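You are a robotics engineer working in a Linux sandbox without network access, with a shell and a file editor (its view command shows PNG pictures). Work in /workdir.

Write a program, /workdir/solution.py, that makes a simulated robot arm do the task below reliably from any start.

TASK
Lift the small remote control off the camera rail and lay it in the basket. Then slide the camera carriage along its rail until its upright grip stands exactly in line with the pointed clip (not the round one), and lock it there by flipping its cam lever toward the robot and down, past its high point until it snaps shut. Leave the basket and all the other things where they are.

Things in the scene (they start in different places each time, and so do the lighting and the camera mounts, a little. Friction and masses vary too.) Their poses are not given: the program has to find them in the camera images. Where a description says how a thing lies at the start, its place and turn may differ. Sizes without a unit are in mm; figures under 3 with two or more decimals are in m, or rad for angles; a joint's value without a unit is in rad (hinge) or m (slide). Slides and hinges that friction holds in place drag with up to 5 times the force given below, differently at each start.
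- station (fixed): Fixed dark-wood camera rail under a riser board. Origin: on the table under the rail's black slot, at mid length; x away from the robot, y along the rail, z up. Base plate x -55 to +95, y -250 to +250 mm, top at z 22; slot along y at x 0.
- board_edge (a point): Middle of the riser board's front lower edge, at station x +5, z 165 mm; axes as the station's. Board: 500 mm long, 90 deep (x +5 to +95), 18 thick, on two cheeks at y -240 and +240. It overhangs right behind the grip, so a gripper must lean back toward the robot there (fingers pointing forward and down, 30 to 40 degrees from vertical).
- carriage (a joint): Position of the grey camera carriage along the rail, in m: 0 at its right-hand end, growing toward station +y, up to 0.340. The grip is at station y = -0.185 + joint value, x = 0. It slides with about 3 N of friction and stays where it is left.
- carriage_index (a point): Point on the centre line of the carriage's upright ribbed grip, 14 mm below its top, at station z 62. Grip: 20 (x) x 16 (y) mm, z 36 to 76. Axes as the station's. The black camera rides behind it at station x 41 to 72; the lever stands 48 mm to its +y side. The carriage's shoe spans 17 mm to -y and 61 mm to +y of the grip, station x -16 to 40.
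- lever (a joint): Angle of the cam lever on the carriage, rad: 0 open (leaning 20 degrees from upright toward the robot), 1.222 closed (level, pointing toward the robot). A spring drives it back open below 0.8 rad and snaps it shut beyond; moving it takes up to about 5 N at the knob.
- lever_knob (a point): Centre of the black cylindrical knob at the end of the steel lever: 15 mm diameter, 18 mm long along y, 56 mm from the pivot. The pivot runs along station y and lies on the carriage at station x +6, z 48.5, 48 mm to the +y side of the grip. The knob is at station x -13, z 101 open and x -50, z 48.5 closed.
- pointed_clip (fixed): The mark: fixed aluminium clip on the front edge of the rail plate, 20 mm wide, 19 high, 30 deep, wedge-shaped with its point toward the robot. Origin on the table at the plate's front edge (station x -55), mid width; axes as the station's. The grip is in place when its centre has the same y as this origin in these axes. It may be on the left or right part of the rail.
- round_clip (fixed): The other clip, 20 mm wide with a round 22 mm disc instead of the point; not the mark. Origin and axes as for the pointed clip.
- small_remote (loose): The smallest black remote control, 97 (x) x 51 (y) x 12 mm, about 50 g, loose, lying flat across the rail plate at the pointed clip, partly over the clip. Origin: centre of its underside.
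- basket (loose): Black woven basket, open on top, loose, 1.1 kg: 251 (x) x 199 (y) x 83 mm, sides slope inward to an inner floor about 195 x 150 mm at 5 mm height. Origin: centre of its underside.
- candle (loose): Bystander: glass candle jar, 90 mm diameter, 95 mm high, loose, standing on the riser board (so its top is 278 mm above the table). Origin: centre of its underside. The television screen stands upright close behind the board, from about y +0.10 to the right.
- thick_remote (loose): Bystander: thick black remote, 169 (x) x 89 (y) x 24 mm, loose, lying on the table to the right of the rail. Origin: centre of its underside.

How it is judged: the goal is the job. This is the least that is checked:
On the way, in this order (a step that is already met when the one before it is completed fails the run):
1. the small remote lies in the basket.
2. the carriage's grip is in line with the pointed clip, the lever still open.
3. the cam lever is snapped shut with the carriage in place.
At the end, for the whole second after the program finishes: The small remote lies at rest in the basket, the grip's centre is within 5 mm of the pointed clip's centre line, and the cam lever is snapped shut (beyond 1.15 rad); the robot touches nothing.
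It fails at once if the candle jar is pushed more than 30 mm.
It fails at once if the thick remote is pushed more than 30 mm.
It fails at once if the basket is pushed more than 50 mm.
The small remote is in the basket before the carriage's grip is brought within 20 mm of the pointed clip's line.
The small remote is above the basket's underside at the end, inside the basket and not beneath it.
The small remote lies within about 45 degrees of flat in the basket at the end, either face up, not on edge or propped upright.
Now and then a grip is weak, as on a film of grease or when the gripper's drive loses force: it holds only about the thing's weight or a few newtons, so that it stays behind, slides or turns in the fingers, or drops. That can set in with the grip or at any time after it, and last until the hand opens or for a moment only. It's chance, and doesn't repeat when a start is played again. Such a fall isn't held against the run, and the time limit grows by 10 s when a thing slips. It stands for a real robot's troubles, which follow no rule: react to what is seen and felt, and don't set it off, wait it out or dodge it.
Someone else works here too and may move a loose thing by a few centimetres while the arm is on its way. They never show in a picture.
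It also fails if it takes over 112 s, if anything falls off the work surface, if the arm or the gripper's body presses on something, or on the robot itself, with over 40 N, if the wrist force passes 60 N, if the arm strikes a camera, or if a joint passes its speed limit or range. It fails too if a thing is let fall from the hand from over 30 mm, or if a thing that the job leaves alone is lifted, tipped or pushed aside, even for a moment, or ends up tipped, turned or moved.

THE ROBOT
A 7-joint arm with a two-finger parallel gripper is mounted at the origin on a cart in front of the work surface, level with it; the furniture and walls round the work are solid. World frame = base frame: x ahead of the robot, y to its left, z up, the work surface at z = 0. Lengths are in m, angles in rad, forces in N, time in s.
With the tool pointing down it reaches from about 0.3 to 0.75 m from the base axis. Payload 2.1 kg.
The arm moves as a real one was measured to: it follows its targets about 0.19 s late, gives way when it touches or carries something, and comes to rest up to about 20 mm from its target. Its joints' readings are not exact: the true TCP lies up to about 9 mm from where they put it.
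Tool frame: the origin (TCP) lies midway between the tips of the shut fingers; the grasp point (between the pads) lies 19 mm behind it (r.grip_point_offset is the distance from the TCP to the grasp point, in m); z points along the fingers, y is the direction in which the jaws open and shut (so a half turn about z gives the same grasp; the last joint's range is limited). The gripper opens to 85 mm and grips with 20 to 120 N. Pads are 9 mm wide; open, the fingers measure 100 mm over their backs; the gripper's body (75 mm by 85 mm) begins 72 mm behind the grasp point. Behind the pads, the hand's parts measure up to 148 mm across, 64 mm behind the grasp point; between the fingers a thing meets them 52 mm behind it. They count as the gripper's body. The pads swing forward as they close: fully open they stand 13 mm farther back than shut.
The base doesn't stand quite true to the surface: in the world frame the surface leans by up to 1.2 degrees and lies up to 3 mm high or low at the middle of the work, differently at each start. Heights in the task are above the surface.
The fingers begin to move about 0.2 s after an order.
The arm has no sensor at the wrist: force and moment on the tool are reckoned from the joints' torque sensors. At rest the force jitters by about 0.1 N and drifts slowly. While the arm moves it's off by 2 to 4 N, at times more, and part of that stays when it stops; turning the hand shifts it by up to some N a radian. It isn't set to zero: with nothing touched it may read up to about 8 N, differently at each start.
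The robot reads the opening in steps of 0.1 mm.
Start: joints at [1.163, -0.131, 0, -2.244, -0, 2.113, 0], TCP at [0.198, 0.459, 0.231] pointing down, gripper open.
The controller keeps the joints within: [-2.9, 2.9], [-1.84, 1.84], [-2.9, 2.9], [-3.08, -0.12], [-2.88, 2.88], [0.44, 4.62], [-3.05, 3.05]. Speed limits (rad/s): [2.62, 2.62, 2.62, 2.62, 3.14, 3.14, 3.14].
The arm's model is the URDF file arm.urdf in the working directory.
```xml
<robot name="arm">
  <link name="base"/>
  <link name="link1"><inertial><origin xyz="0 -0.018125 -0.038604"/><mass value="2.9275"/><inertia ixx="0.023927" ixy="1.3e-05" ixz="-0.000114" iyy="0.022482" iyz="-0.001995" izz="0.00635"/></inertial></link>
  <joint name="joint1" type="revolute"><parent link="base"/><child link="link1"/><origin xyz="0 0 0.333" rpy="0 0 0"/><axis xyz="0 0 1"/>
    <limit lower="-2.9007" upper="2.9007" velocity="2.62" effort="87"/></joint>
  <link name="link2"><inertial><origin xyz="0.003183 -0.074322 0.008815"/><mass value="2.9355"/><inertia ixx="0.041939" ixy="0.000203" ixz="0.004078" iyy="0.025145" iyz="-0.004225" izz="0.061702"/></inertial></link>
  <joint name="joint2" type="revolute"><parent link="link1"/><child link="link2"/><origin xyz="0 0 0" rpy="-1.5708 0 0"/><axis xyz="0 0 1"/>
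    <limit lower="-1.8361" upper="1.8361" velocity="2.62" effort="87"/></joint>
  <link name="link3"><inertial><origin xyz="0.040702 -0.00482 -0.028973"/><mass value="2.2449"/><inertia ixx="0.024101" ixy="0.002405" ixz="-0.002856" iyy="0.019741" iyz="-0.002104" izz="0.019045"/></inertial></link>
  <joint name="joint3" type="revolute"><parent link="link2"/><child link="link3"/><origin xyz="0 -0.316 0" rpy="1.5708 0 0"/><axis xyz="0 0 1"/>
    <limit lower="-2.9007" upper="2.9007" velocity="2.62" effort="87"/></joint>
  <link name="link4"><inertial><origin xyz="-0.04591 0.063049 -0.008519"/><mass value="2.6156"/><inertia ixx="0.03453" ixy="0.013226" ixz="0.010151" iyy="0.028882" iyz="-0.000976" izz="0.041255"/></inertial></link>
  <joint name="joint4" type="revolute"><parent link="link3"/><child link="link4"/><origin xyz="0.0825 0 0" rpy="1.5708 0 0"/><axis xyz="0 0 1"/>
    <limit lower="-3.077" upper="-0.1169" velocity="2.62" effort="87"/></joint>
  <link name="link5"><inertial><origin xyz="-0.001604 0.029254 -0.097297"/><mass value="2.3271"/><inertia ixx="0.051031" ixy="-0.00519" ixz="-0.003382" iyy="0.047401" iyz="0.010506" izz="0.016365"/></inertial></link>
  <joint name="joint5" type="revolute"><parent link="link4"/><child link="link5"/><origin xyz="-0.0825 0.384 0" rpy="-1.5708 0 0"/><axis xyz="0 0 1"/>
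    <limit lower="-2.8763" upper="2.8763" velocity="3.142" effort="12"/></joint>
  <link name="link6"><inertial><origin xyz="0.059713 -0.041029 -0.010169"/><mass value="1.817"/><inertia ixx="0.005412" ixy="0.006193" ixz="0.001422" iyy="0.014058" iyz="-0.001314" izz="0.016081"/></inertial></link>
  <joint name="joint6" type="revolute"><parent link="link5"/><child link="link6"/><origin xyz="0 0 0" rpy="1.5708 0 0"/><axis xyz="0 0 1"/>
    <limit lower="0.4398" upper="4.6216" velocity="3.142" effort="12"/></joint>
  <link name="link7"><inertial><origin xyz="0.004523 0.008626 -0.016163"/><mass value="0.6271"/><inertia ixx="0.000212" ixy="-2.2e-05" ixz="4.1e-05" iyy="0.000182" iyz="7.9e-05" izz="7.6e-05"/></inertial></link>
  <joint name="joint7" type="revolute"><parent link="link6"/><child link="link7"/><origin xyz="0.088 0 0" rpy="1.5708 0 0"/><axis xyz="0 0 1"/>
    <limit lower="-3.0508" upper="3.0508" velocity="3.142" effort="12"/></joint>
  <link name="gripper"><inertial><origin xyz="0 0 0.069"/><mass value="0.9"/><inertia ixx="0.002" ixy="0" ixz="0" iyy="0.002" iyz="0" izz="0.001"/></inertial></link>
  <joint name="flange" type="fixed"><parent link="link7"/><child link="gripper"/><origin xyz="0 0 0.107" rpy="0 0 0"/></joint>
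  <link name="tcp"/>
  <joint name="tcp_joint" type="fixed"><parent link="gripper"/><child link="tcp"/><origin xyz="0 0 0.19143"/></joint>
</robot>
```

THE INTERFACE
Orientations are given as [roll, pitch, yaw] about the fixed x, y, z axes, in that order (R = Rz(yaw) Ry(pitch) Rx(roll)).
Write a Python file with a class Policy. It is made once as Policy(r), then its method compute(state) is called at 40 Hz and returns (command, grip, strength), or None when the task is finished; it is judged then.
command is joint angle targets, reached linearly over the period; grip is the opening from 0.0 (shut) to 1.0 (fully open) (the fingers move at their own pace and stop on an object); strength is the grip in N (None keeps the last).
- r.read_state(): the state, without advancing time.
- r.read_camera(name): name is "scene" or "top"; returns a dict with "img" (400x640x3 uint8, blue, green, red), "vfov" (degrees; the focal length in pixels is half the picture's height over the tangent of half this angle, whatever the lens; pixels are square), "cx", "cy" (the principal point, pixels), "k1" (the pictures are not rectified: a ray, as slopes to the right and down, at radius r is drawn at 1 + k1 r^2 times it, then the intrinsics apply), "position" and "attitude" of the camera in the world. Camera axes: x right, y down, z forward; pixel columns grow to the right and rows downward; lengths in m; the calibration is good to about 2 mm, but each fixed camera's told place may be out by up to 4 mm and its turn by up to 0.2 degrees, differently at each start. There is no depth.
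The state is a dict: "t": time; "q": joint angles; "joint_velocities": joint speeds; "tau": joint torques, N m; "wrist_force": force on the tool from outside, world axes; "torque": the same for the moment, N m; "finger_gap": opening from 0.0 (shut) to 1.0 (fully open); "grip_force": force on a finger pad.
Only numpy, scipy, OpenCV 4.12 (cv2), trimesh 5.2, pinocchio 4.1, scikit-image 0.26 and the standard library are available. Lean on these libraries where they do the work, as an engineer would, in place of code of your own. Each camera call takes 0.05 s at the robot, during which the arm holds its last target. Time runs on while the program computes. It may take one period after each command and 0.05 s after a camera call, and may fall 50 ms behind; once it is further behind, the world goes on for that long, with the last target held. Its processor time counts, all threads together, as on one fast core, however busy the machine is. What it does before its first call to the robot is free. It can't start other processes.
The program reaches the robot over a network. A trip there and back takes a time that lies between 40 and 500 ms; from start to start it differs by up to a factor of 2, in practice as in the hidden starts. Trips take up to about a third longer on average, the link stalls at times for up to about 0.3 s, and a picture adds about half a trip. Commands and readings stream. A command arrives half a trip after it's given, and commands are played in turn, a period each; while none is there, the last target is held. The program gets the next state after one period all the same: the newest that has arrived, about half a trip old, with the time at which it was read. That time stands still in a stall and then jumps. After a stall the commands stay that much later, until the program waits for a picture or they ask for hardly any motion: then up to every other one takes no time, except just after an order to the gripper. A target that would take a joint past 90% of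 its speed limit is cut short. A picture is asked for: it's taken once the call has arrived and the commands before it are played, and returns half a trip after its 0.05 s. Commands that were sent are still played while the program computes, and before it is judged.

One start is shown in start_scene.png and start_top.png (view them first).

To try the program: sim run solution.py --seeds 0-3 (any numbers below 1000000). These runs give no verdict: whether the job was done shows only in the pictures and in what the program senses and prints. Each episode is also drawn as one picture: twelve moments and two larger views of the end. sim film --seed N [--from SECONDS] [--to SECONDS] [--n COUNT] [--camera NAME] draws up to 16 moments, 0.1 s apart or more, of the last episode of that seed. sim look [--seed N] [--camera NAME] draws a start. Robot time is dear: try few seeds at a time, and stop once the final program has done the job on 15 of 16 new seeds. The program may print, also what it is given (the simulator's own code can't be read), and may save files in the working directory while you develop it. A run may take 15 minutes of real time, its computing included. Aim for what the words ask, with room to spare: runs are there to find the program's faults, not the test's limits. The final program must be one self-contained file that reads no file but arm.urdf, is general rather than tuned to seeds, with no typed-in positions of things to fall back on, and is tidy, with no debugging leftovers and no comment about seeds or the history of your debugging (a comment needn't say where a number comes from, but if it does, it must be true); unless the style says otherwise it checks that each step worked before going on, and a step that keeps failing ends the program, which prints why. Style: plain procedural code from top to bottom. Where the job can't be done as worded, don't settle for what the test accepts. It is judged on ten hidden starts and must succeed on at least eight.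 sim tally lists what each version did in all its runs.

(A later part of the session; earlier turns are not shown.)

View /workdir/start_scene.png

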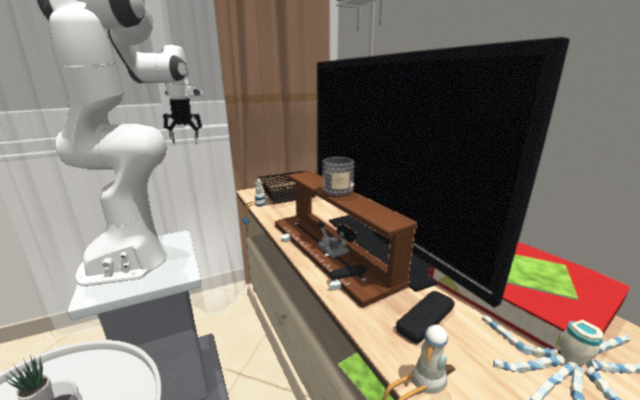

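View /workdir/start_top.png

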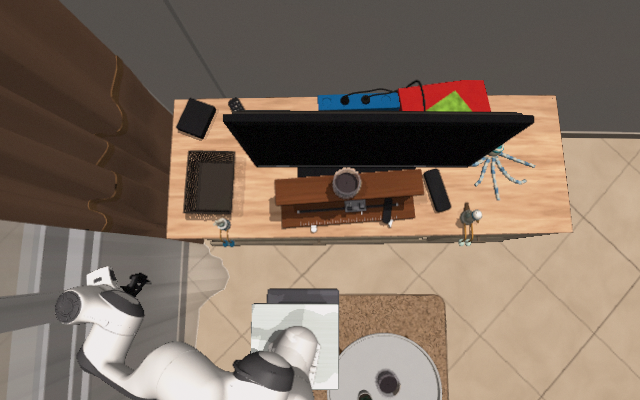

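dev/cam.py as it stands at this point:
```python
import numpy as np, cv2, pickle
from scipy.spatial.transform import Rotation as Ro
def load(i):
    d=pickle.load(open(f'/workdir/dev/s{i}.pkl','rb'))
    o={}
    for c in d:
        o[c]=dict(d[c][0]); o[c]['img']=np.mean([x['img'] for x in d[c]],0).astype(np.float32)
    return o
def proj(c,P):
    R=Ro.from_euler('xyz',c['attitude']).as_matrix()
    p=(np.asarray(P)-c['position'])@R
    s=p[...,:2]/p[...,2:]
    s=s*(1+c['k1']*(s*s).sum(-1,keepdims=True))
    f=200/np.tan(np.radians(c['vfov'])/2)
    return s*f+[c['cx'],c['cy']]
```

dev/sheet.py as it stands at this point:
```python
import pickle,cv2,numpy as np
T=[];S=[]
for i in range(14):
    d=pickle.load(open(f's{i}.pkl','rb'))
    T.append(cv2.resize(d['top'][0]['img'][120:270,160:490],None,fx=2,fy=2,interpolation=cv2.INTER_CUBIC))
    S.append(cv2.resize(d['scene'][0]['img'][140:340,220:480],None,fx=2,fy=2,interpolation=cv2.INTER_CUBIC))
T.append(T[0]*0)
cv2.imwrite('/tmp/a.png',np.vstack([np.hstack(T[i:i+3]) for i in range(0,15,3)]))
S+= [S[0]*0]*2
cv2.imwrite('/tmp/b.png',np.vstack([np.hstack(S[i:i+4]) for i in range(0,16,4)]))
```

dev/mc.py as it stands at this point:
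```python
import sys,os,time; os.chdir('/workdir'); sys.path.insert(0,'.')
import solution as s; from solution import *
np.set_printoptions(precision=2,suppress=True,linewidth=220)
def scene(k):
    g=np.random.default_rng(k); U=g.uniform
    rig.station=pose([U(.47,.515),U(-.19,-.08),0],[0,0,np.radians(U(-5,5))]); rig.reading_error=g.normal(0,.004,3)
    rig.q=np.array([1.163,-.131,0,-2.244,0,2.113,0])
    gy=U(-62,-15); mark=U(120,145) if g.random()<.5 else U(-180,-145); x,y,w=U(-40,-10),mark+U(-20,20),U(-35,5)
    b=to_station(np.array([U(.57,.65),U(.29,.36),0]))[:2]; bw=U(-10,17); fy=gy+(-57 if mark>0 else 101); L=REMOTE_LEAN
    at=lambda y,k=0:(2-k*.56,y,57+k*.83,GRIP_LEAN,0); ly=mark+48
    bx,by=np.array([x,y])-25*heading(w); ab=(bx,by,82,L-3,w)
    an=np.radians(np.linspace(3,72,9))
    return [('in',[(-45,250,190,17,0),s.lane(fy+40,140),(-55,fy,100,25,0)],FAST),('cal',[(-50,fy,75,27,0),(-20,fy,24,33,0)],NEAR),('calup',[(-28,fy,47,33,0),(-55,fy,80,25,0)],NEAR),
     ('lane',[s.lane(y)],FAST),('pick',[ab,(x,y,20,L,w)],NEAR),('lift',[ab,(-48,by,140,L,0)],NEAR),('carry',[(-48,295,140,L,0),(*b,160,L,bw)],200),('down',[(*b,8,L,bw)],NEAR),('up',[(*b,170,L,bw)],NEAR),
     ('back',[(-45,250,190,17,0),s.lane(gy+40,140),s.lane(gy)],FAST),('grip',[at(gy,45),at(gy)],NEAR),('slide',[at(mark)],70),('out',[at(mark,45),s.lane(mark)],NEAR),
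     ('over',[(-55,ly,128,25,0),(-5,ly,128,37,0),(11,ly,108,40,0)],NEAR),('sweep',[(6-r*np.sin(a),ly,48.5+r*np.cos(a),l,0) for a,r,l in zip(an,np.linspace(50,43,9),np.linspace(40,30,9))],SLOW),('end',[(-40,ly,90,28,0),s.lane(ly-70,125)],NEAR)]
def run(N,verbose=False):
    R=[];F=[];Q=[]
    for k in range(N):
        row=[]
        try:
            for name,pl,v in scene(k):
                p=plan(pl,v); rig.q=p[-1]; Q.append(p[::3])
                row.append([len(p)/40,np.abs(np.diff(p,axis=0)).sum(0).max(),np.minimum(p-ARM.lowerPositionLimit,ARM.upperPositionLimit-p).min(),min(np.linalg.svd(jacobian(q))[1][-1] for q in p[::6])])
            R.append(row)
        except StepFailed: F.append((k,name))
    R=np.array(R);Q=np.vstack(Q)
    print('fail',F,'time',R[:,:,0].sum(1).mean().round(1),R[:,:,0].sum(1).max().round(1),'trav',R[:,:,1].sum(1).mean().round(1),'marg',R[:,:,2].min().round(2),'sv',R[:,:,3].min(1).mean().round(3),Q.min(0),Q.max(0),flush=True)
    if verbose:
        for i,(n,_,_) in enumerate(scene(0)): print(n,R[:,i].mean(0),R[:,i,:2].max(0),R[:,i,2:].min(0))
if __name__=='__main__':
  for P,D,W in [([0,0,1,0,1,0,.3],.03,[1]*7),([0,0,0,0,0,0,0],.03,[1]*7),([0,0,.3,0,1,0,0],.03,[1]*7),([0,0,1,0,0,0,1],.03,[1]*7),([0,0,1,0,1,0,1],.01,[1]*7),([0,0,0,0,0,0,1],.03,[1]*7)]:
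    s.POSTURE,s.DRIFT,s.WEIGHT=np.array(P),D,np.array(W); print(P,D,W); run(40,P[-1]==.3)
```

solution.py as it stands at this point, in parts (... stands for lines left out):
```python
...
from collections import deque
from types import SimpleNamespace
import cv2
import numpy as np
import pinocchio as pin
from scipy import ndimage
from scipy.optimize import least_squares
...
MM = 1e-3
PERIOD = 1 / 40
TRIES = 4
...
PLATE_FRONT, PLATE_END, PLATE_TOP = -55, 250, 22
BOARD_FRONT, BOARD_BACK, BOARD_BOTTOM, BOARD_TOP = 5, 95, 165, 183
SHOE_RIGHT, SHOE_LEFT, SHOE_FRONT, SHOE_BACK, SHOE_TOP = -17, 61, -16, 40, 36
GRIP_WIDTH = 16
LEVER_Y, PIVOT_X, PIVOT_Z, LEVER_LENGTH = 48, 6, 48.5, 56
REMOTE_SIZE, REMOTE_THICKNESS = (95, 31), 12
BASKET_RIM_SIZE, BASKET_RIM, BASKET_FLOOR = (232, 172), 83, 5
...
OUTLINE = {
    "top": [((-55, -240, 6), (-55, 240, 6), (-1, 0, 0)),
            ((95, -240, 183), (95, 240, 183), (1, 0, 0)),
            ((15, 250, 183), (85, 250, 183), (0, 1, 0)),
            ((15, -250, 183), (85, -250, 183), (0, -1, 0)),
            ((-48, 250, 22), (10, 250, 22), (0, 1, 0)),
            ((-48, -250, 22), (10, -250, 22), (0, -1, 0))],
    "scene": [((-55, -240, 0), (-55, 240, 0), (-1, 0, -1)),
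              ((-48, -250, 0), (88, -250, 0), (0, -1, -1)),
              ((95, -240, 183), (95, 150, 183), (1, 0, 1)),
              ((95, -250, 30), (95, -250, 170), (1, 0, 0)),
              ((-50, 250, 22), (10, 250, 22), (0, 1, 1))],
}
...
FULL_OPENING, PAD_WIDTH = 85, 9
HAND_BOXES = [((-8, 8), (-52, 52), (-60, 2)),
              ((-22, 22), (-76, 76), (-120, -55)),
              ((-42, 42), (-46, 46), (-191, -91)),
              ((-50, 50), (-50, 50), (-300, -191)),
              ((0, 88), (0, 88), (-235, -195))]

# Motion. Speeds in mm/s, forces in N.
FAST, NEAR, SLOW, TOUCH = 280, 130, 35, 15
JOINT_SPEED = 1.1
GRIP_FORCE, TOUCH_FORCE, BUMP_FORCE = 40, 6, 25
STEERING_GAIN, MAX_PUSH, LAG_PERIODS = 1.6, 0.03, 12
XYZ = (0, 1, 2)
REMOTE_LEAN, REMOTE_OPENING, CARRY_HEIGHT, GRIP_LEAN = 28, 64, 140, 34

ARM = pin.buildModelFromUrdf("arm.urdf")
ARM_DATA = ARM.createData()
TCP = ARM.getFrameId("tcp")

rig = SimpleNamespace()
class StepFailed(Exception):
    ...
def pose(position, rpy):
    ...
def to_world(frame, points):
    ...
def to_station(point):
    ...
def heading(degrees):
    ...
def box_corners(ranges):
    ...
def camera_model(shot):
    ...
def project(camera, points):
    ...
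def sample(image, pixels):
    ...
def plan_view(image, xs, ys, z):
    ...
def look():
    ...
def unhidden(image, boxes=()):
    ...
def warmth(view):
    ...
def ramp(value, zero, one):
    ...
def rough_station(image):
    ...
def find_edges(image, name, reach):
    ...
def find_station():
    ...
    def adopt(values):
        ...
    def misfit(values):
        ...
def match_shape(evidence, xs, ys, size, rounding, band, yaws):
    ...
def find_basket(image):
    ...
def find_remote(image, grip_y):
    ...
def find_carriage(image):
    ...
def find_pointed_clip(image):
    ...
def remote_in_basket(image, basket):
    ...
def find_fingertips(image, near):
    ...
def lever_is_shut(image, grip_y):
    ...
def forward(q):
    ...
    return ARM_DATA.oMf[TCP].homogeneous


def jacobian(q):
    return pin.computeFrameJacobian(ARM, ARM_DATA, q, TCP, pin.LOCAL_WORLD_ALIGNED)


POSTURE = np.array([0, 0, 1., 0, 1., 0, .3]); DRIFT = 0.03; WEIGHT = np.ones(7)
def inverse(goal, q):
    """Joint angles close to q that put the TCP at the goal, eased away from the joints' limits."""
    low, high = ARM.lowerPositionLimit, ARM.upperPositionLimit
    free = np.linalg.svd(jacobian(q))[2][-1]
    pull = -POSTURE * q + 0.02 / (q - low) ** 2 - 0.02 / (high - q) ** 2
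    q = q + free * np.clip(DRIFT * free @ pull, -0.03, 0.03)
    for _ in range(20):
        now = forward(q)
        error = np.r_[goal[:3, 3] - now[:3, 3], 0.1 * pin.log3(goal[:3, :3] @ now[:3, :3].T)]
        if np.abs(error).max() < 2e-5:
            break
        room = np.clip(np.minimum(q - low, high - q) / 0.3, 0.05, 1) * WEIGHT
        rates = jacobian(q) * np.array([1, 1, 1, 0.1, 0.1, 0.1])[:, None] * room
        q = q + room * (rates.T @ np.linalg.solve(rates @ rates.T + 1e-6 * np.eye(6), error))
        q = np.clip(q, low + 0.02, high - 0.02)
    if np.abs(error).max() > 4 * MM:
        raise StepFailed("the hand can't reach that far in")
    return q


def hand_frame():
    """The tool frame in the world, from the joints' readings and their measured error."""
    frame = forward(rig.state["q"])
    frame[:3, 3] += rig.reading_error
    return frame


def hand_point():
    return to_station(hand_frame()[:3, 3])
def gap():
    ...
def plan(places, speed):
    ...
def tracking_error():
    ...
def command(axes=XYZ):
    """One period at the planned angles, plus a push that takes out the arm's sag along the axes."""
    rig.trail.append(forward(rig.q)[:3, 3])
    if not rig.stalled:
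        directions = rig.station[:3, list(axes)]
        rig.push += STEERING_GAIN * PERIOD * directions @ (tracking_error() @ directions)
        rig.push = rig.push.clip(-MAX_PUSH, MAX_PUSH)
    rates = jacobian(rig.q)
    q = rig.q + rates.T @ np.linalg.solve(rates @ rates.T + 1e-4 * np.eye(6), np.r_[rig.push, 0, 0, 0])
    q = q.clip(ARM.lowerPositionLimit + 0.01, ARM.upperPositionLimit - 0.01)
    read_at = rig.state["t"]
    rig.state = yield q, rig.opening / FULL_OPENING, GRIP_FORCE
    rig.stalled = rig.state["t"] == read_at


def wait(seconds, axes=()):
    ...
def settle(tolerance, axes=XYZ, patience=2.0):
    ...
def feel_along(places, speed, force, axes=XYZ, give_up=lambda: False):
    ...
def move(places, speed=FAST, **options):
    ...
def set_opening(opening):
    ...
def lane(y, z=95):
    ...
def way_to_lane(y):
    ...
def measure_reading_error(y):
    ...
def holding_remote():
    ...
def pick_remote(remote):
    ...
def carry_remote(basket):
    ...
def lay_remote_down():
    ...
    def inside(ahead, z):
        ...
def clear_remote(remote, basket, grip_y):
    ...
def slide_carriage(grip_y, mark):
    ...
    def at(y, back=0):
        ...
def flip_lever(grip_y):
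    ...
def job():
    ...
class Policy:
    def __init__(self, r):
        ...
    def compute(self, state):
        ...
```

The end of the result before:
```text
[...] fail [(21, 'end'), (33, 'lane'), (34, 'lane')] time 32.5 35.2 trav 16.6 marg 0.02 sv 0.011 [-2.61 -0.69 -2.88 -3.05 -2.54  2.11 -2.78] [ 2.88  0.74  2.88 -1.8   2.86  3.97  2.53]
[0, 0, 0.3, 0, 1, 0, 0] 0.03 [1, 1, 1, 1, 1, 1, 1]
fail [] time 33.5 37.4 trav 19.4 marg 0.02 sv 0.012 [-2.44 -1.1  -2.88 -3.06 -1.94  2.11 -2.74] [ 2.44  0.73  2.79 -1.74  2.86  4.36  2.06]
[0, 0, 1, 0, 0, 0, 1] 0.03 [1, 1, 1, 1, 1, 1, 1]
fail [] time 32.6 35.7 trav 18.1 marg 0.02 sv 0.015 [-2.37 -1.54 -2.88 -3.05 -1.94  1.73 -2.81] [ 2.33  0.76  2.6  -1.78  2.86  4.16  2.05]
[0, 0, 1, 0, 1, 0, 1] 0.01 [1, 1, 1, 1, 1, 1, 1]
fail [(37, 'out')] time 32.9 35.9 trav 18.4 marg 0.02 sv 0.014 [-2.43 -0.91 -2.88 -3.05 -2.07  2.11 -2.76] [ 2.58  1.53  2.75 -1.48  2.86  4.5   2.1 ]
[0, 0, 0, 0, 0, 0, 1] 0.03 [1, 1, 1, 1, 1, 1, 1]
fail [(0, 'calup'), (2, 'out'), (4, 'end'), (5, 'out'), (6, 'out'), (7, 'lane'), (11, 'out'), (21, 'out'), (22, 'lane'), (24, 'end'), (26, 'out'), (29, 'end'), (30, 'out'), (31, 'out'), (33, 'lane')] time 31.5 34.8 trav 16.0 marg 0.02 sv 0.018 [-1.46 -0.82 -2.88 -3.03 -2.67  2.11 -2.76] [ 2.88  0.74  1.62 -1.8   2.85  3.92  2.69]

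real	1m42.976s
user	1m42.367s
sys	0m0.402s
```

```bash
cd /workdir; cat > dev/mc2.py <<'E'
import sys; sys.path.insert(0,'/workdir/dev')
from mc import *
import multiprocessing as mp
lo,hi=ARM.lowerPositionLimit,ARM.upperPositionLimit
def solve(goal,q,a,c):
    for _ in range(40):
        now=forward(q); e=np.r_[goal[:3,3]-now[:3,3],pin.log3(goal[:3,:3]@now[:3,:3].T),c-a@q]
        if abs(e).max()<1e-4: return q,np.vstack([jacobian(q),a])
        J=np.vstack([jacobian(q),a]); d=np.linalg.solve(J.T@J+1e-5*np.eye(7),J.T@e); q=q+d*min(1,.15/abs(d).max())
    return q,None
def test(arg):
    a,c,q0=arg; a=np.array(a,float); Q=[];sv=[];bad=0;tr=[];W=[]
    for k in range(12):
        q=np.array(q0,float); t=0; first=True
        for name,pl,v in scene(k)[1:]:
            for *p,l,w in pl:
                goal=rig.station@pose(np.array(p)*MM,np.radians([180,-l,w]))
                if first: q,J=solve(goal,q,a,c); first=False
                st=forward(q); sh=goal[:3,3]-st[:3,3]; tu=pin.log3(goal[:3,:3]@st[:3,:3].T)
                n=1+int(np.linalg.norm(sh)/.03+np.linalg.norm(tu)/.1)
                for u in np.arange(1,n+1)/n:
                    B=pose(st[:3,3]+u*sh,(0,0,0)); B[:3,:3]=pin.exp3(u*tu)@st[:3,:3]
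                    q2,J=solve(B,q,a,c); t+=abs(q2-q).max(); q=q2
                    if J is None: bad+=1
                    else: sv.append(np.linalg.svd(J)[1][-1]); Q.append(q); W.append(ARM_DATA.oMi[6].translation.copy())
        tr.append(t)
    Q=np.array(Q)
    return f'{a[:3]} {c} bad {bad} sv {np.min(sv):.3f} trav {np.mean(tr):.1f} marg {np.minimum(Q-lo,hi-Q).min():.2f} {Q.min(0)} {Q.max(0)} {np.min(W,0)} {np.max(W,0)}'
R=[-1.8,.8,1.2,-2.6,-2.1,2.7,1.3]; L=[1.4,.8,-1.2,-2.6,2.1,2.7,-1.5]
args=[([0,0,1,0,0,0,0],c,R) for c in(1.,1.2,1.4,1.6)]+[([0,0,1,0,0,0,0],-c,L) for c in(1.,1.2,1.4,1.6)]+[([0,1,0,0,0,0,0],c,X) for c in(.8,1.,1.2) for X in(R,L)]+[([0,1,1,0,0,0,0],c,R) for c in(2,2.3,2.6)]+[([0,1,-1,0,0,0,0],c,L) for c in(2,2.3,2.6)]
with mp.Pool(4) as p:
    for r in p.map(test,args): print(r)
E
time OMP_NUM_THREADS=1 python3 dev/mc2.py
```

```text
[0. 0. 1.] 1.0 bad 197 sv 0.001 trav 28.4 marg -6.40 [-1.94 -0.86  1.   -3.01 -5.29  2.25 -9.1 ] [ 0.32  1.34  1.   -0.82  9.28  4.45  5.66] [ 0.2  -0.4   0.23] [0.54 0.45 0.5 ]
[0. 0. 1.] 1.2 bad 350 sv 0.001 trav 27.4 marg -7.14 [ -2.73  -4.22   1.2   -3.03  -5.19   0.44 -10.19] [-0.1   1.27  1.2  -0.82  9.5   5.43  5.49] [ 0.21 -0.35  0.23] [0.58 0.39 0.5 ]
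[0. 0. 1.] 1.4 bad 400 sv 0.001 trav 25.5 marg -6.01 [-3.08 -2.31  1.4  -3.03 -8.39  0.47 -4.63] [-0.64  7.85  1.4  -1.41 -0.52  5.14  8.  ] [ 0.21 -0.45  0.23] [0.55 0.37 0.5 ]
[0. 0. 1.] 1.6 bad 708 sv 0.000 trav 27.8 marg -7.37 [-3.07 -2.97  1.6  -3.01 -5.44  0.44 -6.05] [ 0.24  9.21  1.6  -0.81  5.44  4.95  6.28] [ 0.2  -0.45  0.25] [0.56 0.45 0.5 ]
[0. 0. 1.] -1.0 bad 47 sv 0.003 trav 25.7 marg -2.59 [ 0.13 -0.86 -1.   -3.06 -4.65  2.23 -5.64] [ 1.71  1.32 -1.   -0.73  5.23  4.28  5.04] [ 0.2  -0.3   0.23] [0.57 0.41 0.5 ]
[0. 0. 1.] -1.2 bad 46 sv 0.002 trav 28.8 marg -1.87 [ 0.31 -1.28 -1.2  -3.05 -4.63  1.79 -3.75] [ 1.94  1.4  -1.2  -0.76  3.6   4.31  4.92] [ 0.2  -0.31  0.23] [0.57 0.4  0.5 ]
[0. 0. 1.] -1.4 bad 297 sv 0.002 trav 26.7 marg -14.75 [  0.47  -4.84  -1.4   -3.03  -5.8    0.44 -17.8 ] [ 3.    7.35 -1.4  -1.26 17.25  5.24  4.97] [ 0.21 -0.37  0.24] [0.54 0.38 0.5 ]
[0. 0. 1.] -1.6 bad 504 sv 0.001 trav 25.9 marg -6.34 [ 0.08 -3.04 -1.6  -2.97 -9.1   0.58 -8.95] [ 3.17  8.18 -1.6  -0.81  9.14  5.14  9.05] [ 0.2  -0.45  0.23] [0.58 0.45 0.5 ]
[0. 1. 0.] 0.8 bad 0 sv 0.061 trav 13.0 marg 0.15 [-2.57  0.8   0.63 -2.93 -2.27  2.06 -0.23] [ 0.    0.8   2.24 -1.78 -0.91  3.07  1.97] [ 0.22 -0.35  0.23] [0.5  0.28 0.47]
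[0. 1. 0.] 0.8 bad 0 sv 0.048 trav 11.9 marg 0.15 [ 0.5   0.8  -2.24 -2.93  0.14  2.06 -2.04] [ 2.57  0.8  -0.61 -1.88  2.25  2.99  0.81] [ 0.2  -0.28  0.23] [0.43 0.35 0.45]
[0. 1. 0.] 1.0 bad 0 sv 0.095 trav 11.2 marg 0.15 [-2.48  1.    0.97 -2.92 -2.22  1.89 -0.13] [-0.24  1.    2.09 -1.78 -1.1   2.88  1.9 ] [ 0.22 -0.36  0.23] [0.5  0.28 0.47]
[0. 1. 0.] 1.0 bad 0 sv 0.091 trav 10.6 marg 0.15 [ 0.58  1.   -2.09 -2.92  0.82  1.89 -1.97] [ 2.49  1.   -0.87 -1.84  2.22  2.8   0.36] [ 0.2  -0.28  0.23] [0.43 0.36 0.45]
[0. 1. 0.] 1.2 bad 0 sv 0.117 trav 10.2 marg 0.15 [-2.41  1.2   1.18 -2.93 -2.23  1.71 -0.06] [-0.36  1.2   2.02 -1.79 -1.26  2.7   1.83] [ 0.22 -0.36  0.23] [0.49 0.28 0.47]
[0. 1. 0.] 1.2 bad 0 sv 0.117 trav 9.9 marg 0.15 [ 0.63  1.2  -2.01 -2.92  1.15  1.71 -1.89] [ 2.44  1.2  -1.07 -1.8   2.25  2.6   0.19] [ 0.2  -0.28  0.23] [0.43 0.37 0.46]
[0. 1. 1.] 2 bad 616 sv 0.000 trav 20.4 marg -1.98 [-3.23 -0.72  0.87 -2.98 -4.72  2.15 -4.89] [ 0.13  1.13  2.72 -1.29  4.59  4.32  5.03] [ 0.22 -0.34  0.23] [0.51 0.41 0.49]
[0. 1. 1.] 2.3 bad 443 sv 0.000 trav 17.8 marg -1.89 [-3.3  -0.63  1.14 -2.96 -3.43  1.94 -4.94] [-0.35  1.16  2.93 -1.79  4.56  4.29  3.5 ] [ 0.22 -0.34  0.23] [0.49 0.29 0.45]
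[0. 1. 1.] 2.6 bad 215 sv 0.001 trav 15.5 marg -4.42 [-3.27 -0.68  1.25 -2.93 -7.3   1.87 -2.85] [-0.56  1.35  3.28 -1.82  3.05  3.66  6.86] [ 0.22 -0.36  0.23] [0.49 0.3  0.46]
[ 0.  1. -1.] 2 bad 684 sv 0.001 trav 18.7 marg -1.55 [ 0.49 -0.73 -2.73 -2.89 -4.15  2.18 -4.55] [ 3.32  1.11 -0.89 -1.21  4.43  4.08  4.18] [ 0.22 -0.33  0.23] [0.53 0.39 0.5 ]
[ 0.  1. -1.] 2.3 bad 448 sv 0.001 trav 17.8 marg -6.52 [ 0.45 -0.68 -2.98 -3.06 -2.61  2.02 -9.4 ] [ 3.54  1.19 -1.11 -1.47  9.39  4.4   2.79] [ 0.2  -0.3   0.23] [0.55 0.35 0.5 ]
[ 0.  1. -1.] 2.6 bad 184 sv 0.006 trav 14.3 marg -1.61 [ 0.5  -0.6  -3.2  -3.04 -2.24  1.84 -4.64] [ 3.67  1.38 -1.22 -1.49  4.49  4.58  2.72] [ 0.21 -0.3   0.23] [0.55 0.37 0.49]

real	0m18.880s
user	0m58.586s
sys	0m0.561s
```

```bash
cd /workdir; cat > dev/mc3.py <<'E'
import sys; sys.path.insert(0,'/workdir/dev')
from mc import *
lo,hi=ARM.lowerPositionLimit,ARM.upperPositionLimit
def cap(j,a,b,r): return j,np.linspace(a,b,8),r
BASE=[cap(1,(0,0,-.333),(0,0,-.05),.06),cap(2,(0,0,-.07),(0,0,.07),.06),cap(3,(0,0,-.22),(0,0,-.07),.06)]
TIP=[cap(5,(0,0,-.25),(0,0,-.21),.06),cap(5,(0,.08,-.2),(0,.08,-.06),.03),cap(6,(0,0,-.075),(0,0,.01),.052),cap(7,(0,0,-.05),(0,0,.2),.048)]
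def clear(q):
    forward(q); P=lambda c:c[1]@ARM_DATA.oMi[c[0]].rotation.T+ARM_DATA.oMi[c[0]].translation
    d=[np.linalg.norm(P(a)[:,None]-P(b)[None],axis=-1).min()-a[2]-b[2] for a in BASE for b in TIP]
    T=[np.c_[P(b),np.full(8,b[2])] for b in TIP[:3]]; T=np.vstack(T)
    return min(d),(T[:,0]+T[:,3]).max(),(T[:,1]+T[:,3]).max(),(T[:,2]-T[:,3]).min()
def solve(goal,q):
    for _ in range(60):
        now=forward(q); e=np.r_[goal[:3,3]-now[:3,3],pin.log3(goal[:3,:3]@now[:3,:3].T)]
        if abs(e).max()<1e-4: return q
        J=jacobian(q); J[:,1]=0; d=J.T@np.linalg.solve(J@J.T+1e-5*np.eye(6),e); q=q+d*min(1,.15/abs(d).max())
    return q*np.nan
if __name__=='__main__':
 for nm,q0 in(('R',[-1.8,.8,1.2,-2.6,-2.1,2.7,1.3]),('L',[1.4,.8,-1.2,-2.6,2.1,2.7,-1.5])):
  for c in(.85,1.1):
    res={}
    for k in range(60):
        q=np.array(q0,float); q[1]=c
        for name,pl,v in scene(k):
            for *p,l,w in pl:
                q=solve(rig.station@pose(np.array(p)*MM,np.radians([180,-l,w])),q); res.setdefault(name,[]).append([*clear(q),np.minimum(q-lo,hi-q).min()])
    print(nm,c,{n:'%.0f'%(np.min(r,0)[0]*1e3) for n,r in res.items()}); A=np.vstack(list(res.values())); print(A.min(0),A.max(0))
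E
time OMP_NUM_THREADS=1 python3 dev/mc3.py
```

```text
R 0.85 {'in': '11', 'cal': '19', 'calup': '14', 'lane': '10', 'pick': '3', 'lift': '3', 'carry': '20', 'down': '131', 'up': '127', 'back': '24', 'grip': '48', 'slide': '76', 'out': '10', 'over': '7', 'sweep': '30', 'end': '12'}
[ 0.    0.25 -0.23  0.16  0.16] [0.14 0.57 0.36 0.39 0.99]
R 1.1 {'in': '8', 'cal': '15', 'calup': '12', 'lane': '6', 'pick': '-0', 'lift': '-0', 'carry': '14', 'down': '130', 'up': '127', 'back': '21', 'grip': '41', 'slide': '67', 'out': '5', 'over': '1', 'sweep': '23', 'end': '9'}
[-0.    0.25 -0.24  0.16  0.16] [0.14 0.57 0.36 0.4  0.74]
L 0.85 {'in': '75', 'cal': '80', 'calup': '79', 'lane': '72', 'pick': '70', 'lift': '70', 'carry': '77', 'down': '131', 'up': '127', 'back': '77', 'grip': '84', 'slide': '89', 'out': '71', 'over': '69', 'sweep': '76', 'end': '75'}
[ 0.07  0.28 -0.02  0.17  0.16] [0.14 0.52 0.49 0.4  0.99]
L 1.1 {'in': '75', 'cal': '76', 'calup': '76', 'lane': '72', 'pick': '66', 'lift': '66', 'carry': '78', 'down': '130', 'up': '127', 'back': '80', 'grip': '81', 'slide': '87', 'out': '71', 'over': '67', 'sweep': '72', 'end': '72'}
[0.07 0.29 0.01 0.17 0.16] [0.14 0.52 0.5  0.4  0.74]

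real	0m16.593s
user	0m16.199s
sys	0m0.296s
```

```bash
cd /workdir/dev; python3 -c "
from cam import *
o=load(4); A=[]
for yy in (.5,.55,.6,.65):
    Z,X=np.meshgrid(np.arange(.8,-.1,-.002),np.arange(-.2,1.1,.002),indexing='ij'); r=[]
    for n in ('top','scene'):
        uv=proj(o[n],np.stack([X,0*X+yy,Z],-1)).astype(np.float32)
        im=cv2.remap(o[n]['img'],uv[...,0],uv[...,1],cv2.INTER_CUBIC)*(1.8 if n=='top' else 1.1)
        for k in range(0,650,100): cv2.line(im,(k,0),(k,450),(0,255,0))
        for k in range(0,450,100): cv2.line(im,(0,k),(650,k),(0,255,0))
        cv2.putText(im,n+str(yy),(5,25),0,.8,(0,0,255),2); r.append(im)
    A.append(np.hstack(r))
cv2.imwrite('/tmp/a.png',np.vstack(A).clip(0,255).astype('u1'))"
```

View /tmp/a.png

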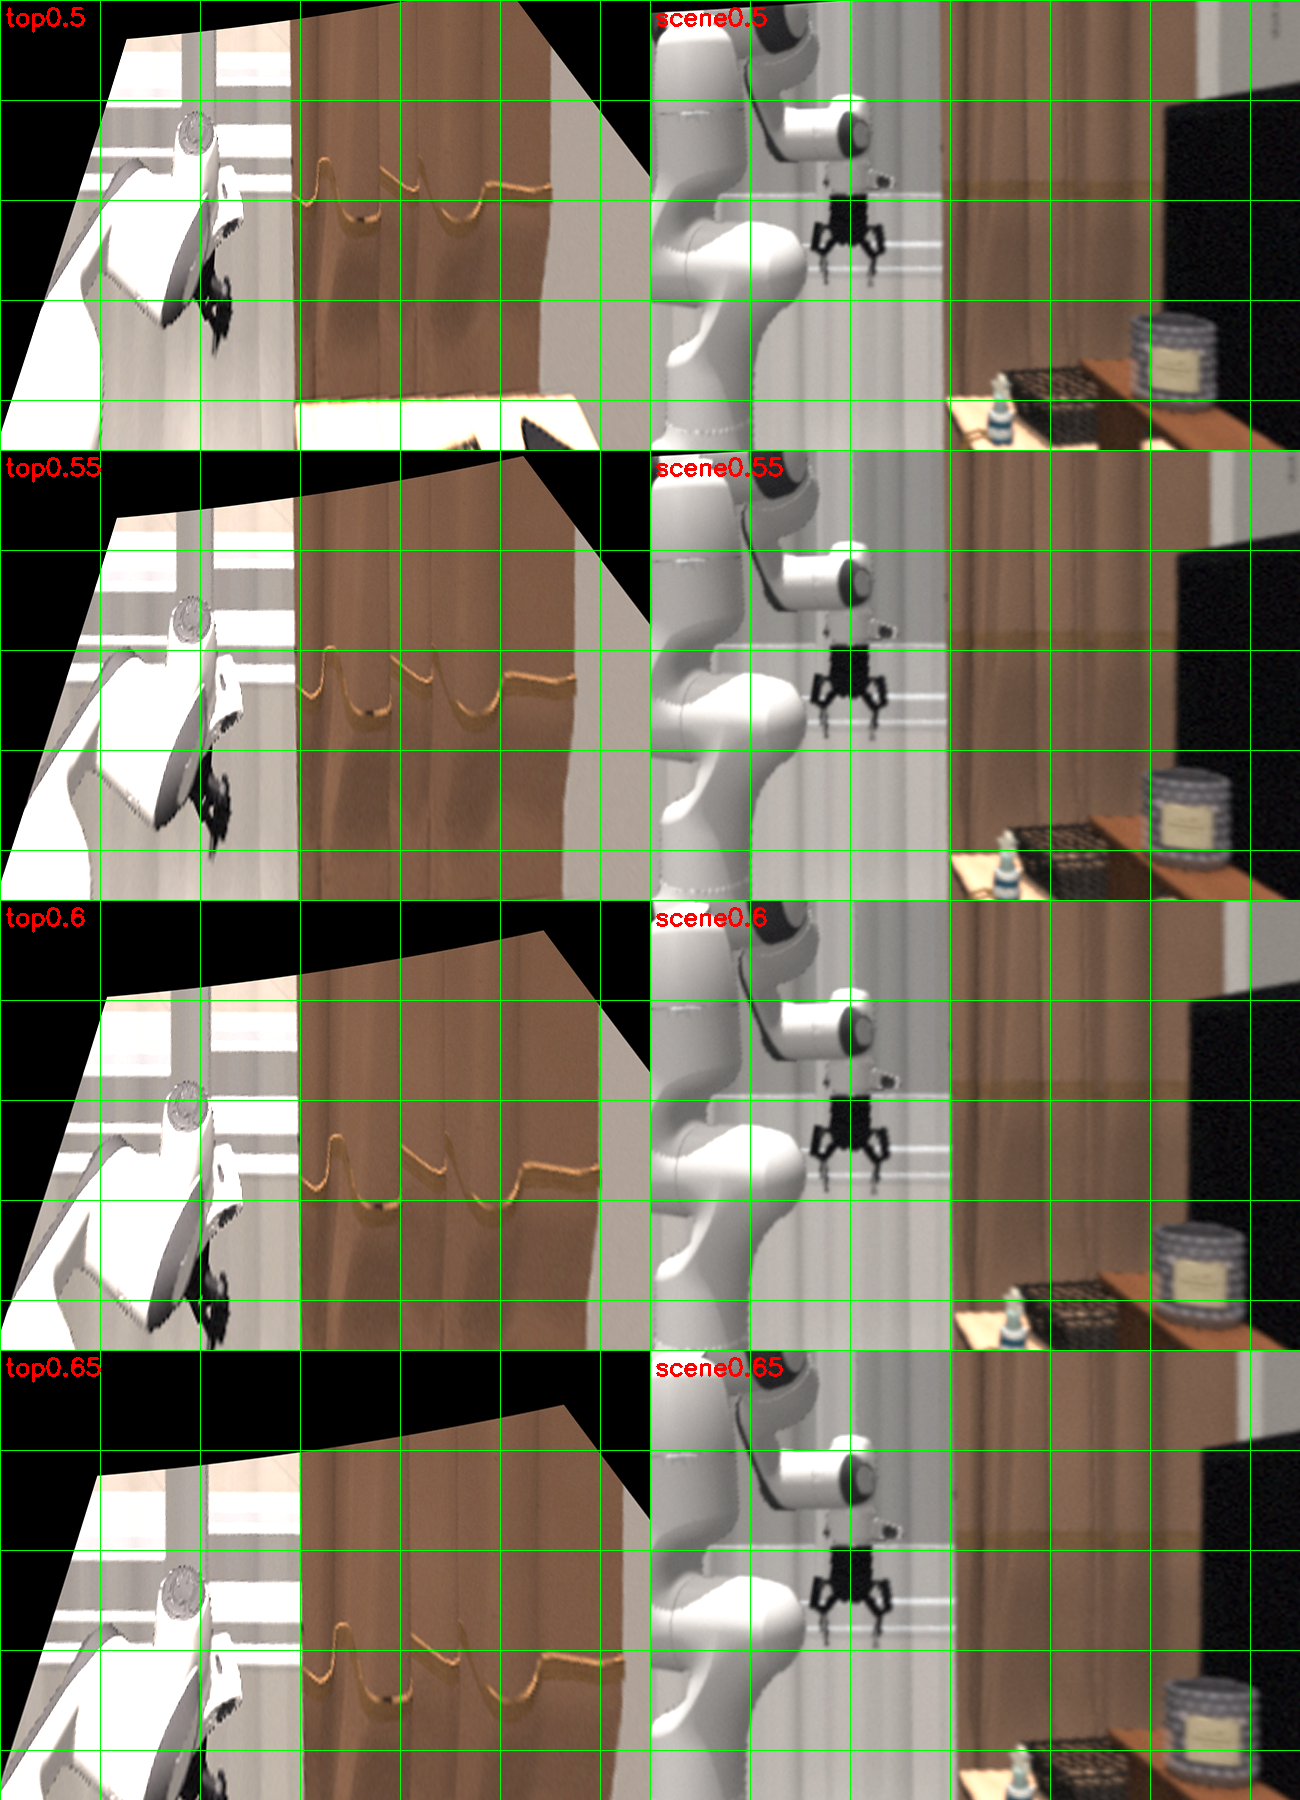

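```bash
cd /workdir; cat > dev/mc4.py <<'E'
import sys; sys.path.insert(0,'/workdir/dev')
from mc3 import *
rig.station=np.eye(4)
for b in((600,360),(650,360),(590,300)):
  for w in(5,20):
    for z in(8,160):
      out=[]
      for c in(.45,.6,.75,.85):
        q=solve(pose(np.array([450,100,140])*MM,np.radians([180,-26,0])),np.array([1.4,.85,-1.2,-2.6,2.1,2.7,-1.5]))
        for u in np.linspace(0,1,12):
            q[1]=.85+u*(c-.85); q=solve(pose((np.array([450,100,140])*(1-u)+u*np.array([*b,160]))*MM,np.radians([180,-26,w*u])),q)
        for u in np.linspace(160,z,6): q=solve(pose(np.array([*b,u])*MM,np.radians([180,-26,w])),q)
        if np.isnan(q[0]): out.append('   -   ');continue
        forward(q); T=np.vstack([np.c_[c_[1]@ARM_DATA.oMi[c_[0]].rotation.T+ARM_DATA.oMi[c_[0]].translation,np.full(8,c_[2])] for c_ in TIP]); i=(T[:,1]+T[:,3]).argmax()
        out.append('y%.0f@x%.0f q5 %.1f q6 %.1f'%((T[i,1]+T[i,3])*1e3,T[i,0]*1e3,q[4],q[5]))
      print(b,w,z,out)
E
OMP_NUM_THREADS=1 python3 dev/mc4.py
```

```text
(600, 360) 5 8 ['   -   ', '   -   ', 'y450@x375 q5 0.6 q6 3.0', 'y473@x387 q5 0.9 q6 2.9']
(600, 360) 5 160 ['y426@x368 q5 0.2 q6 2.7', 'y452@x376 q5 0.6 q6 2.7', 'y467@x384 q5 0.8 q6 2.6', 'y474@x388 q5 1.0 q6 2.5']
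(600, 360) 20 8 ['   -   ', '   -   ', 'y459@x408 q5 1.1 q6 2.9', 'y466@x417 q5 1.3 q6 2.8']
(600, 360) 20 160 ['y426@x383 q5 0.6 q6 2.8', 'y443@x394 q5 0.9 q6 2.7', 'y452@x401 q5 1.1 q6 2.5', 'y456@x405 q5 1.2 q6 2.5']
(650, 360) 5 8 ['   -   ', '   -   ', 'y415@x416 q5 0.1 q6 3.0', 'y458@x428 q5 0.7 q6 2.9']
(650, 360) 5 160 ['y409@x416 q5 -0.1 q6 2.7', 'y445@x423 q5 0.4 q6 2.7', 'y464@x432 q5 0.7 q6 2.6', 'y472@x436 q5 0.9 q6 2.5']
(650, 360) 20 8 ['   -   ', '   -   ', 'y436@x439 q5 0.6 q6 3.0', 'y457@x456 q5 1.1 q6 2.9']
(650, 360) 20 160 ['y410@x427 q5 0.3 q6 2.8', 'y438@x440 q5 0.7 q6 2.7', 'y449@x449 q5 1.0 q6 2.5', 'y454@x453 q5 1.1 q6 2.5']
(590, 300) 5 8 ['   -   ', 'y370@x359 q5 0.2 q6 3.1', 'y431@x393 q5 1.1 q6 3.0', 'y438@x403 q5 1.3 q6 2.9']
(590, 300) 5 160 ['y394@x367 q5 0.5 q6 2.8', 'y413@x378 q5 0.8 q6 2.7', 'y424@x386 q5 1.0 q6 2.6', 'y429@x391 q5 1.1 q6 2.5']
(590, 300) 20 8 ['   -   ', 'y406@x408 q5 1.0 q6 3.1', 'y416@x429 q5 1.4 q6 2.9', 'y417@x431 q5 1.5 q6 2.8']
(590, 300) 20 160 ['y389@x389 q5 0.8 q6 2.8', 'y399@x399 q5 1.0 q6 2.6', 'y404@x405 q5 1.2 q6 2.5', 'y410@x233 q5 1.3 q6 2.4']
```

```bash
cd /workdir; python3 - <<'E'
s=open('solution.py').read()
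a=s.index('POSTURE = np'); b=s.index('def hand_frame')
s=s[:a]+'''def inverse(goal, q):
    """Joint angles close to q that put the TCP at the goal.

    At the rail the shoulder is held bent, with the elbow out to the left: that keeps the leaning
    hand away from singular postures and joint limits. Further left, near the curtain, the elbow
    comes back up and the forearm's roll is held instead.
    """
    left = ramp(goal[1, 3], 0.08, 0.3)
    posture = np.array([0, 1 - left, 0, 0, 0.4 * left, 0, 0])
    for _ in range(40):
        now = forward(q)
        error = np.r_[goal[:3, 3] - now[:3, 3], pin.log3(goal[:3, :3] @ now[:3, :3].T),
                      posture @ (ELBOW_OUT * [1, 1, 1, 1, 0, 1, 1] - q)]
        if np.abs(error).max() < 1e-4:
            break
        step = damped_solve(np.vstack([jacobian(q), posture]), error)
        q = q + step * min(1, 0.2 / np.abs(step).max())
    room = np.minimum(q - ARM.lowerPositionLimit, ARM.upperPositionLimit - q).min()
    if np.abs(error).max() > 1e-3 or room < 0.04:
        raise StepFailed(f"the hand can't reach station {to_station(goal[:3, 3]).round()} mm")
    return q


'''+s[b:]
s=s.replace('''def inverse(goal''','''def damped_solve(rates, error):
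    return rates.T @ np.linalg.solve(rates @ rates.T + 1e-5 * np.eye(len(rates)), error)


def inverse(goal''')
s=s.replace('''    rates = jacobian(rig.q)
    q = rig.q + rates.T @ np.linalg.solve(rates @ rates.T + 1e-4 * np.eye(6), np.r_[rig.push, 0, 0, 0])
''','''    q = rig.q + damped_solve(jacobian(rig.q), np.r_[rig.push, 0, 0, 0])
''')
s=s.replace("XYZ = (0, 1, 2)","XYZ = (0, 1, 2)\nELBOW_OUT = np.array([1.7, 1.0, -1.5, -2.7, 1.7, 2.3, -1.4])")
s=s.replace("= 28, 64, 140, 34","= 26, 64, 140, 34")
open('solution.py','w').write(s)
E
sed -i 's/bw=U(-10,17)/bw=U(-10,17); bw=np.clip(25,bw-15,bw+15)/; s/    rig.q=np.array(\[1.163.*/    rig.q=inverse(rig.station@pose(np.array([-70,100,170])*MM,np.radians([180,-17,0])),ELBOW_OUT)/; s/\[(-45,250,190,17,0),s.lane(fy+40,140),(-55,fy,100,25,0)\]/[(-55,fy,100,25,0)]/' dev/mc.py
cat > dev/mc5.py <<'E'
import sys; sys.path.insert(0,'/workdir/dev')
from mc3 import *
run(60,True)
out=[]
for k in range(40):
    for name,pl,v in scene(k):
        p=plan(pl,v); rig.q=p[-1]; out+= [clear(q) for q in p[::10]]
print(np.min(out,0),np.max(out,0))
scene(0); q0=np.array([1.163,-.131,0,-2.244,0,2.113,0])
for P in ((400,-100,170),(400,0,200)):
  q1=inverse(pose(np.array(P)*MM,np.radians([180,-17,0])),ELBOW_OUT); print(q1)
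  for u in np.linspace(0,1,11): q=q0+u*(q1-q0); print(forward(q)[:3,3],forward(q)[:3,2],np.array(clear(q)))
E
OMP_NUM_THREADS=1 python3 dev/mc5.py
```

```text
fail [] time 26.7 28.4 trav 11.6 marg 0.17 sv 0.064 [ 0.33  0.1  -2.09 -2.91 -0.    1.86 -1.98] [ 2.49  1.    0.1  -1.86  2.28  3.24  0.62]
in [1.15 0.66 0.31 0.14] [1.45 1.02] [0.19 0.11]
cal [1.   0.47 0.37 0.15] [1.  0.6] [0.19 0.11]
calup [0.86 0.4  0.38 0.15] [0.9 0.5] [0.2  0.12]
lane [1.38 0.86 0.28 0.13] [1.55 1.11] [0.19 0.12]
pick [1.23 0.52 0.43 0.15] [1.52 0.87] [0.19 0.11]
lift [1.33 0.54 0.43 0.15] [1.52 0.87] [0.19 0.11]
carry [3.81 2.35 0.27 0.06] [5.   3.45] [0.19 0.04]
down [1.5  0.32 0.95 0.15] [1.5  0.44] [0.78 0.1 ]
up [1.58 0.34 0.95 0.15] [1.57 0.49] [0.78 0.09]
back [3.37 2.18 0.33 0.07] [4.  2.8] [0.22 0.04]
grip [1.15 0.56 0.38 0.15] [1.18 0.64] [0.23 0.13]
slide [2.36 0.5  0.43 0.16] [3.1  0.68] [0.31 0.14]
out [1.16 0.56 0.44 0.15] [1.2 0.7] [0.18 0.12]
over [1.43 0.6  0.39 0.15] [1.45 0.7 ] [0.17 0.11]
sweep [2.15 0.2  0.41 0.15] [2.15 0.27] [0.21 0.11]
end [1.25 0.54 0.39 0.15] [1.25 0.69] [0.19 0.11]
[0.07 0.29 0.   0.17] [0.14 0.52 0.41 0.4 ]
[ 1.81  1.   -2.06 -2.78  1.21  2.09 -1.11]
[0.2  0.46 0.23] [-0.  0. -1.] [0.12 0.22 0.46 0.48]
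[0.22 0.41 0.16] [-0.18 -0.08 -0.98] [0.12 0.28 0.46 0.41]
[0.23 0.34 0.09] [-0.32 -0.13 -0.94] [0.12 0.32 0.44 0.35]
[0.24 0.28 0.05] [-0.43 -0.13 -0.89] [0.12 0.36 0.4  0.3 ]
[0.25 0.21 0.01] [-0.49 -0.1  -0.87] [0.11 0.38 0.35 0.26]
[ 0.27  0.15 -0.  ] [-0.49 -0.06 -0.87] [0.11 0.39 0.3  0.24]
[0.29 0.08 0.  ] [-0.44 -0.01 -0.9 ] [0.1  0.42 0.28 0.24]
[0.31 0.03 0.02] [-0.33  0.02 -0.95] [0.1  0.43 0.25 0.26]
[ 0.34 -0.03  0.05] [-0.16  0.03 -0.99] [0.1  0.43 0.23 0.3 ]
[ 0.37 -0.07  0.1 ] [ 0.05  0.02 -1.  ] [0.09 0.42 0.23 0.35]
[ 0.4  -0.1   0.17] [ 0.29  0.   -0.96] [0.09 0.39 0.23 0.39]
[ 2.23  1.   -2.2  -2.8   1.01  2.16 -0.71]
[0.2  0.46 0.23] [-0.  0. -1.] [0.12 0.22 0.46 0.48]
[0.21 0.41 0.15] [-0.16 -0.1  -0.98] [0.12 0.27 0.46 0.41]
[0.22 0.35 0.09] [-0.29 -0.16 -0.94] [0.12 0.31 0.45 0.35]
[0.23 0.29 0.04] [-0.37 -0.2  -0.9 ] [0.11 0.33 0.42 0.3 ]
[0.24 0.22 0.02] [-0.42 -0.22 -0.88] [0.11 0.35 0.38 0.26]
[0.26 0.16 0.01] [-0.42 -0.21 -0.88] [0.11 0.36 0.34 0.25]
[0.28 0.11 0.01] [-0.37 -0.19 -0.91] [0.1  0.37 0.32 0.25]
[0.31 0.06 0.04] [-0.27 -0.16 -0.95] [0.1  0.38 0.3  0.27]
[0.35 0.03 0.08] [-0.12 -0.12 -0.99] [0.1  0.39 0.29 0.32]
[0.38 0.01 0.14] [ 0.07 -0.07 -0.99] [0.09 0.38 0.27 0.37]
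[0.4 0.  0.2] [ 0.29  0.   -0.96] [0.08 0.35 0.26 0.41]
```

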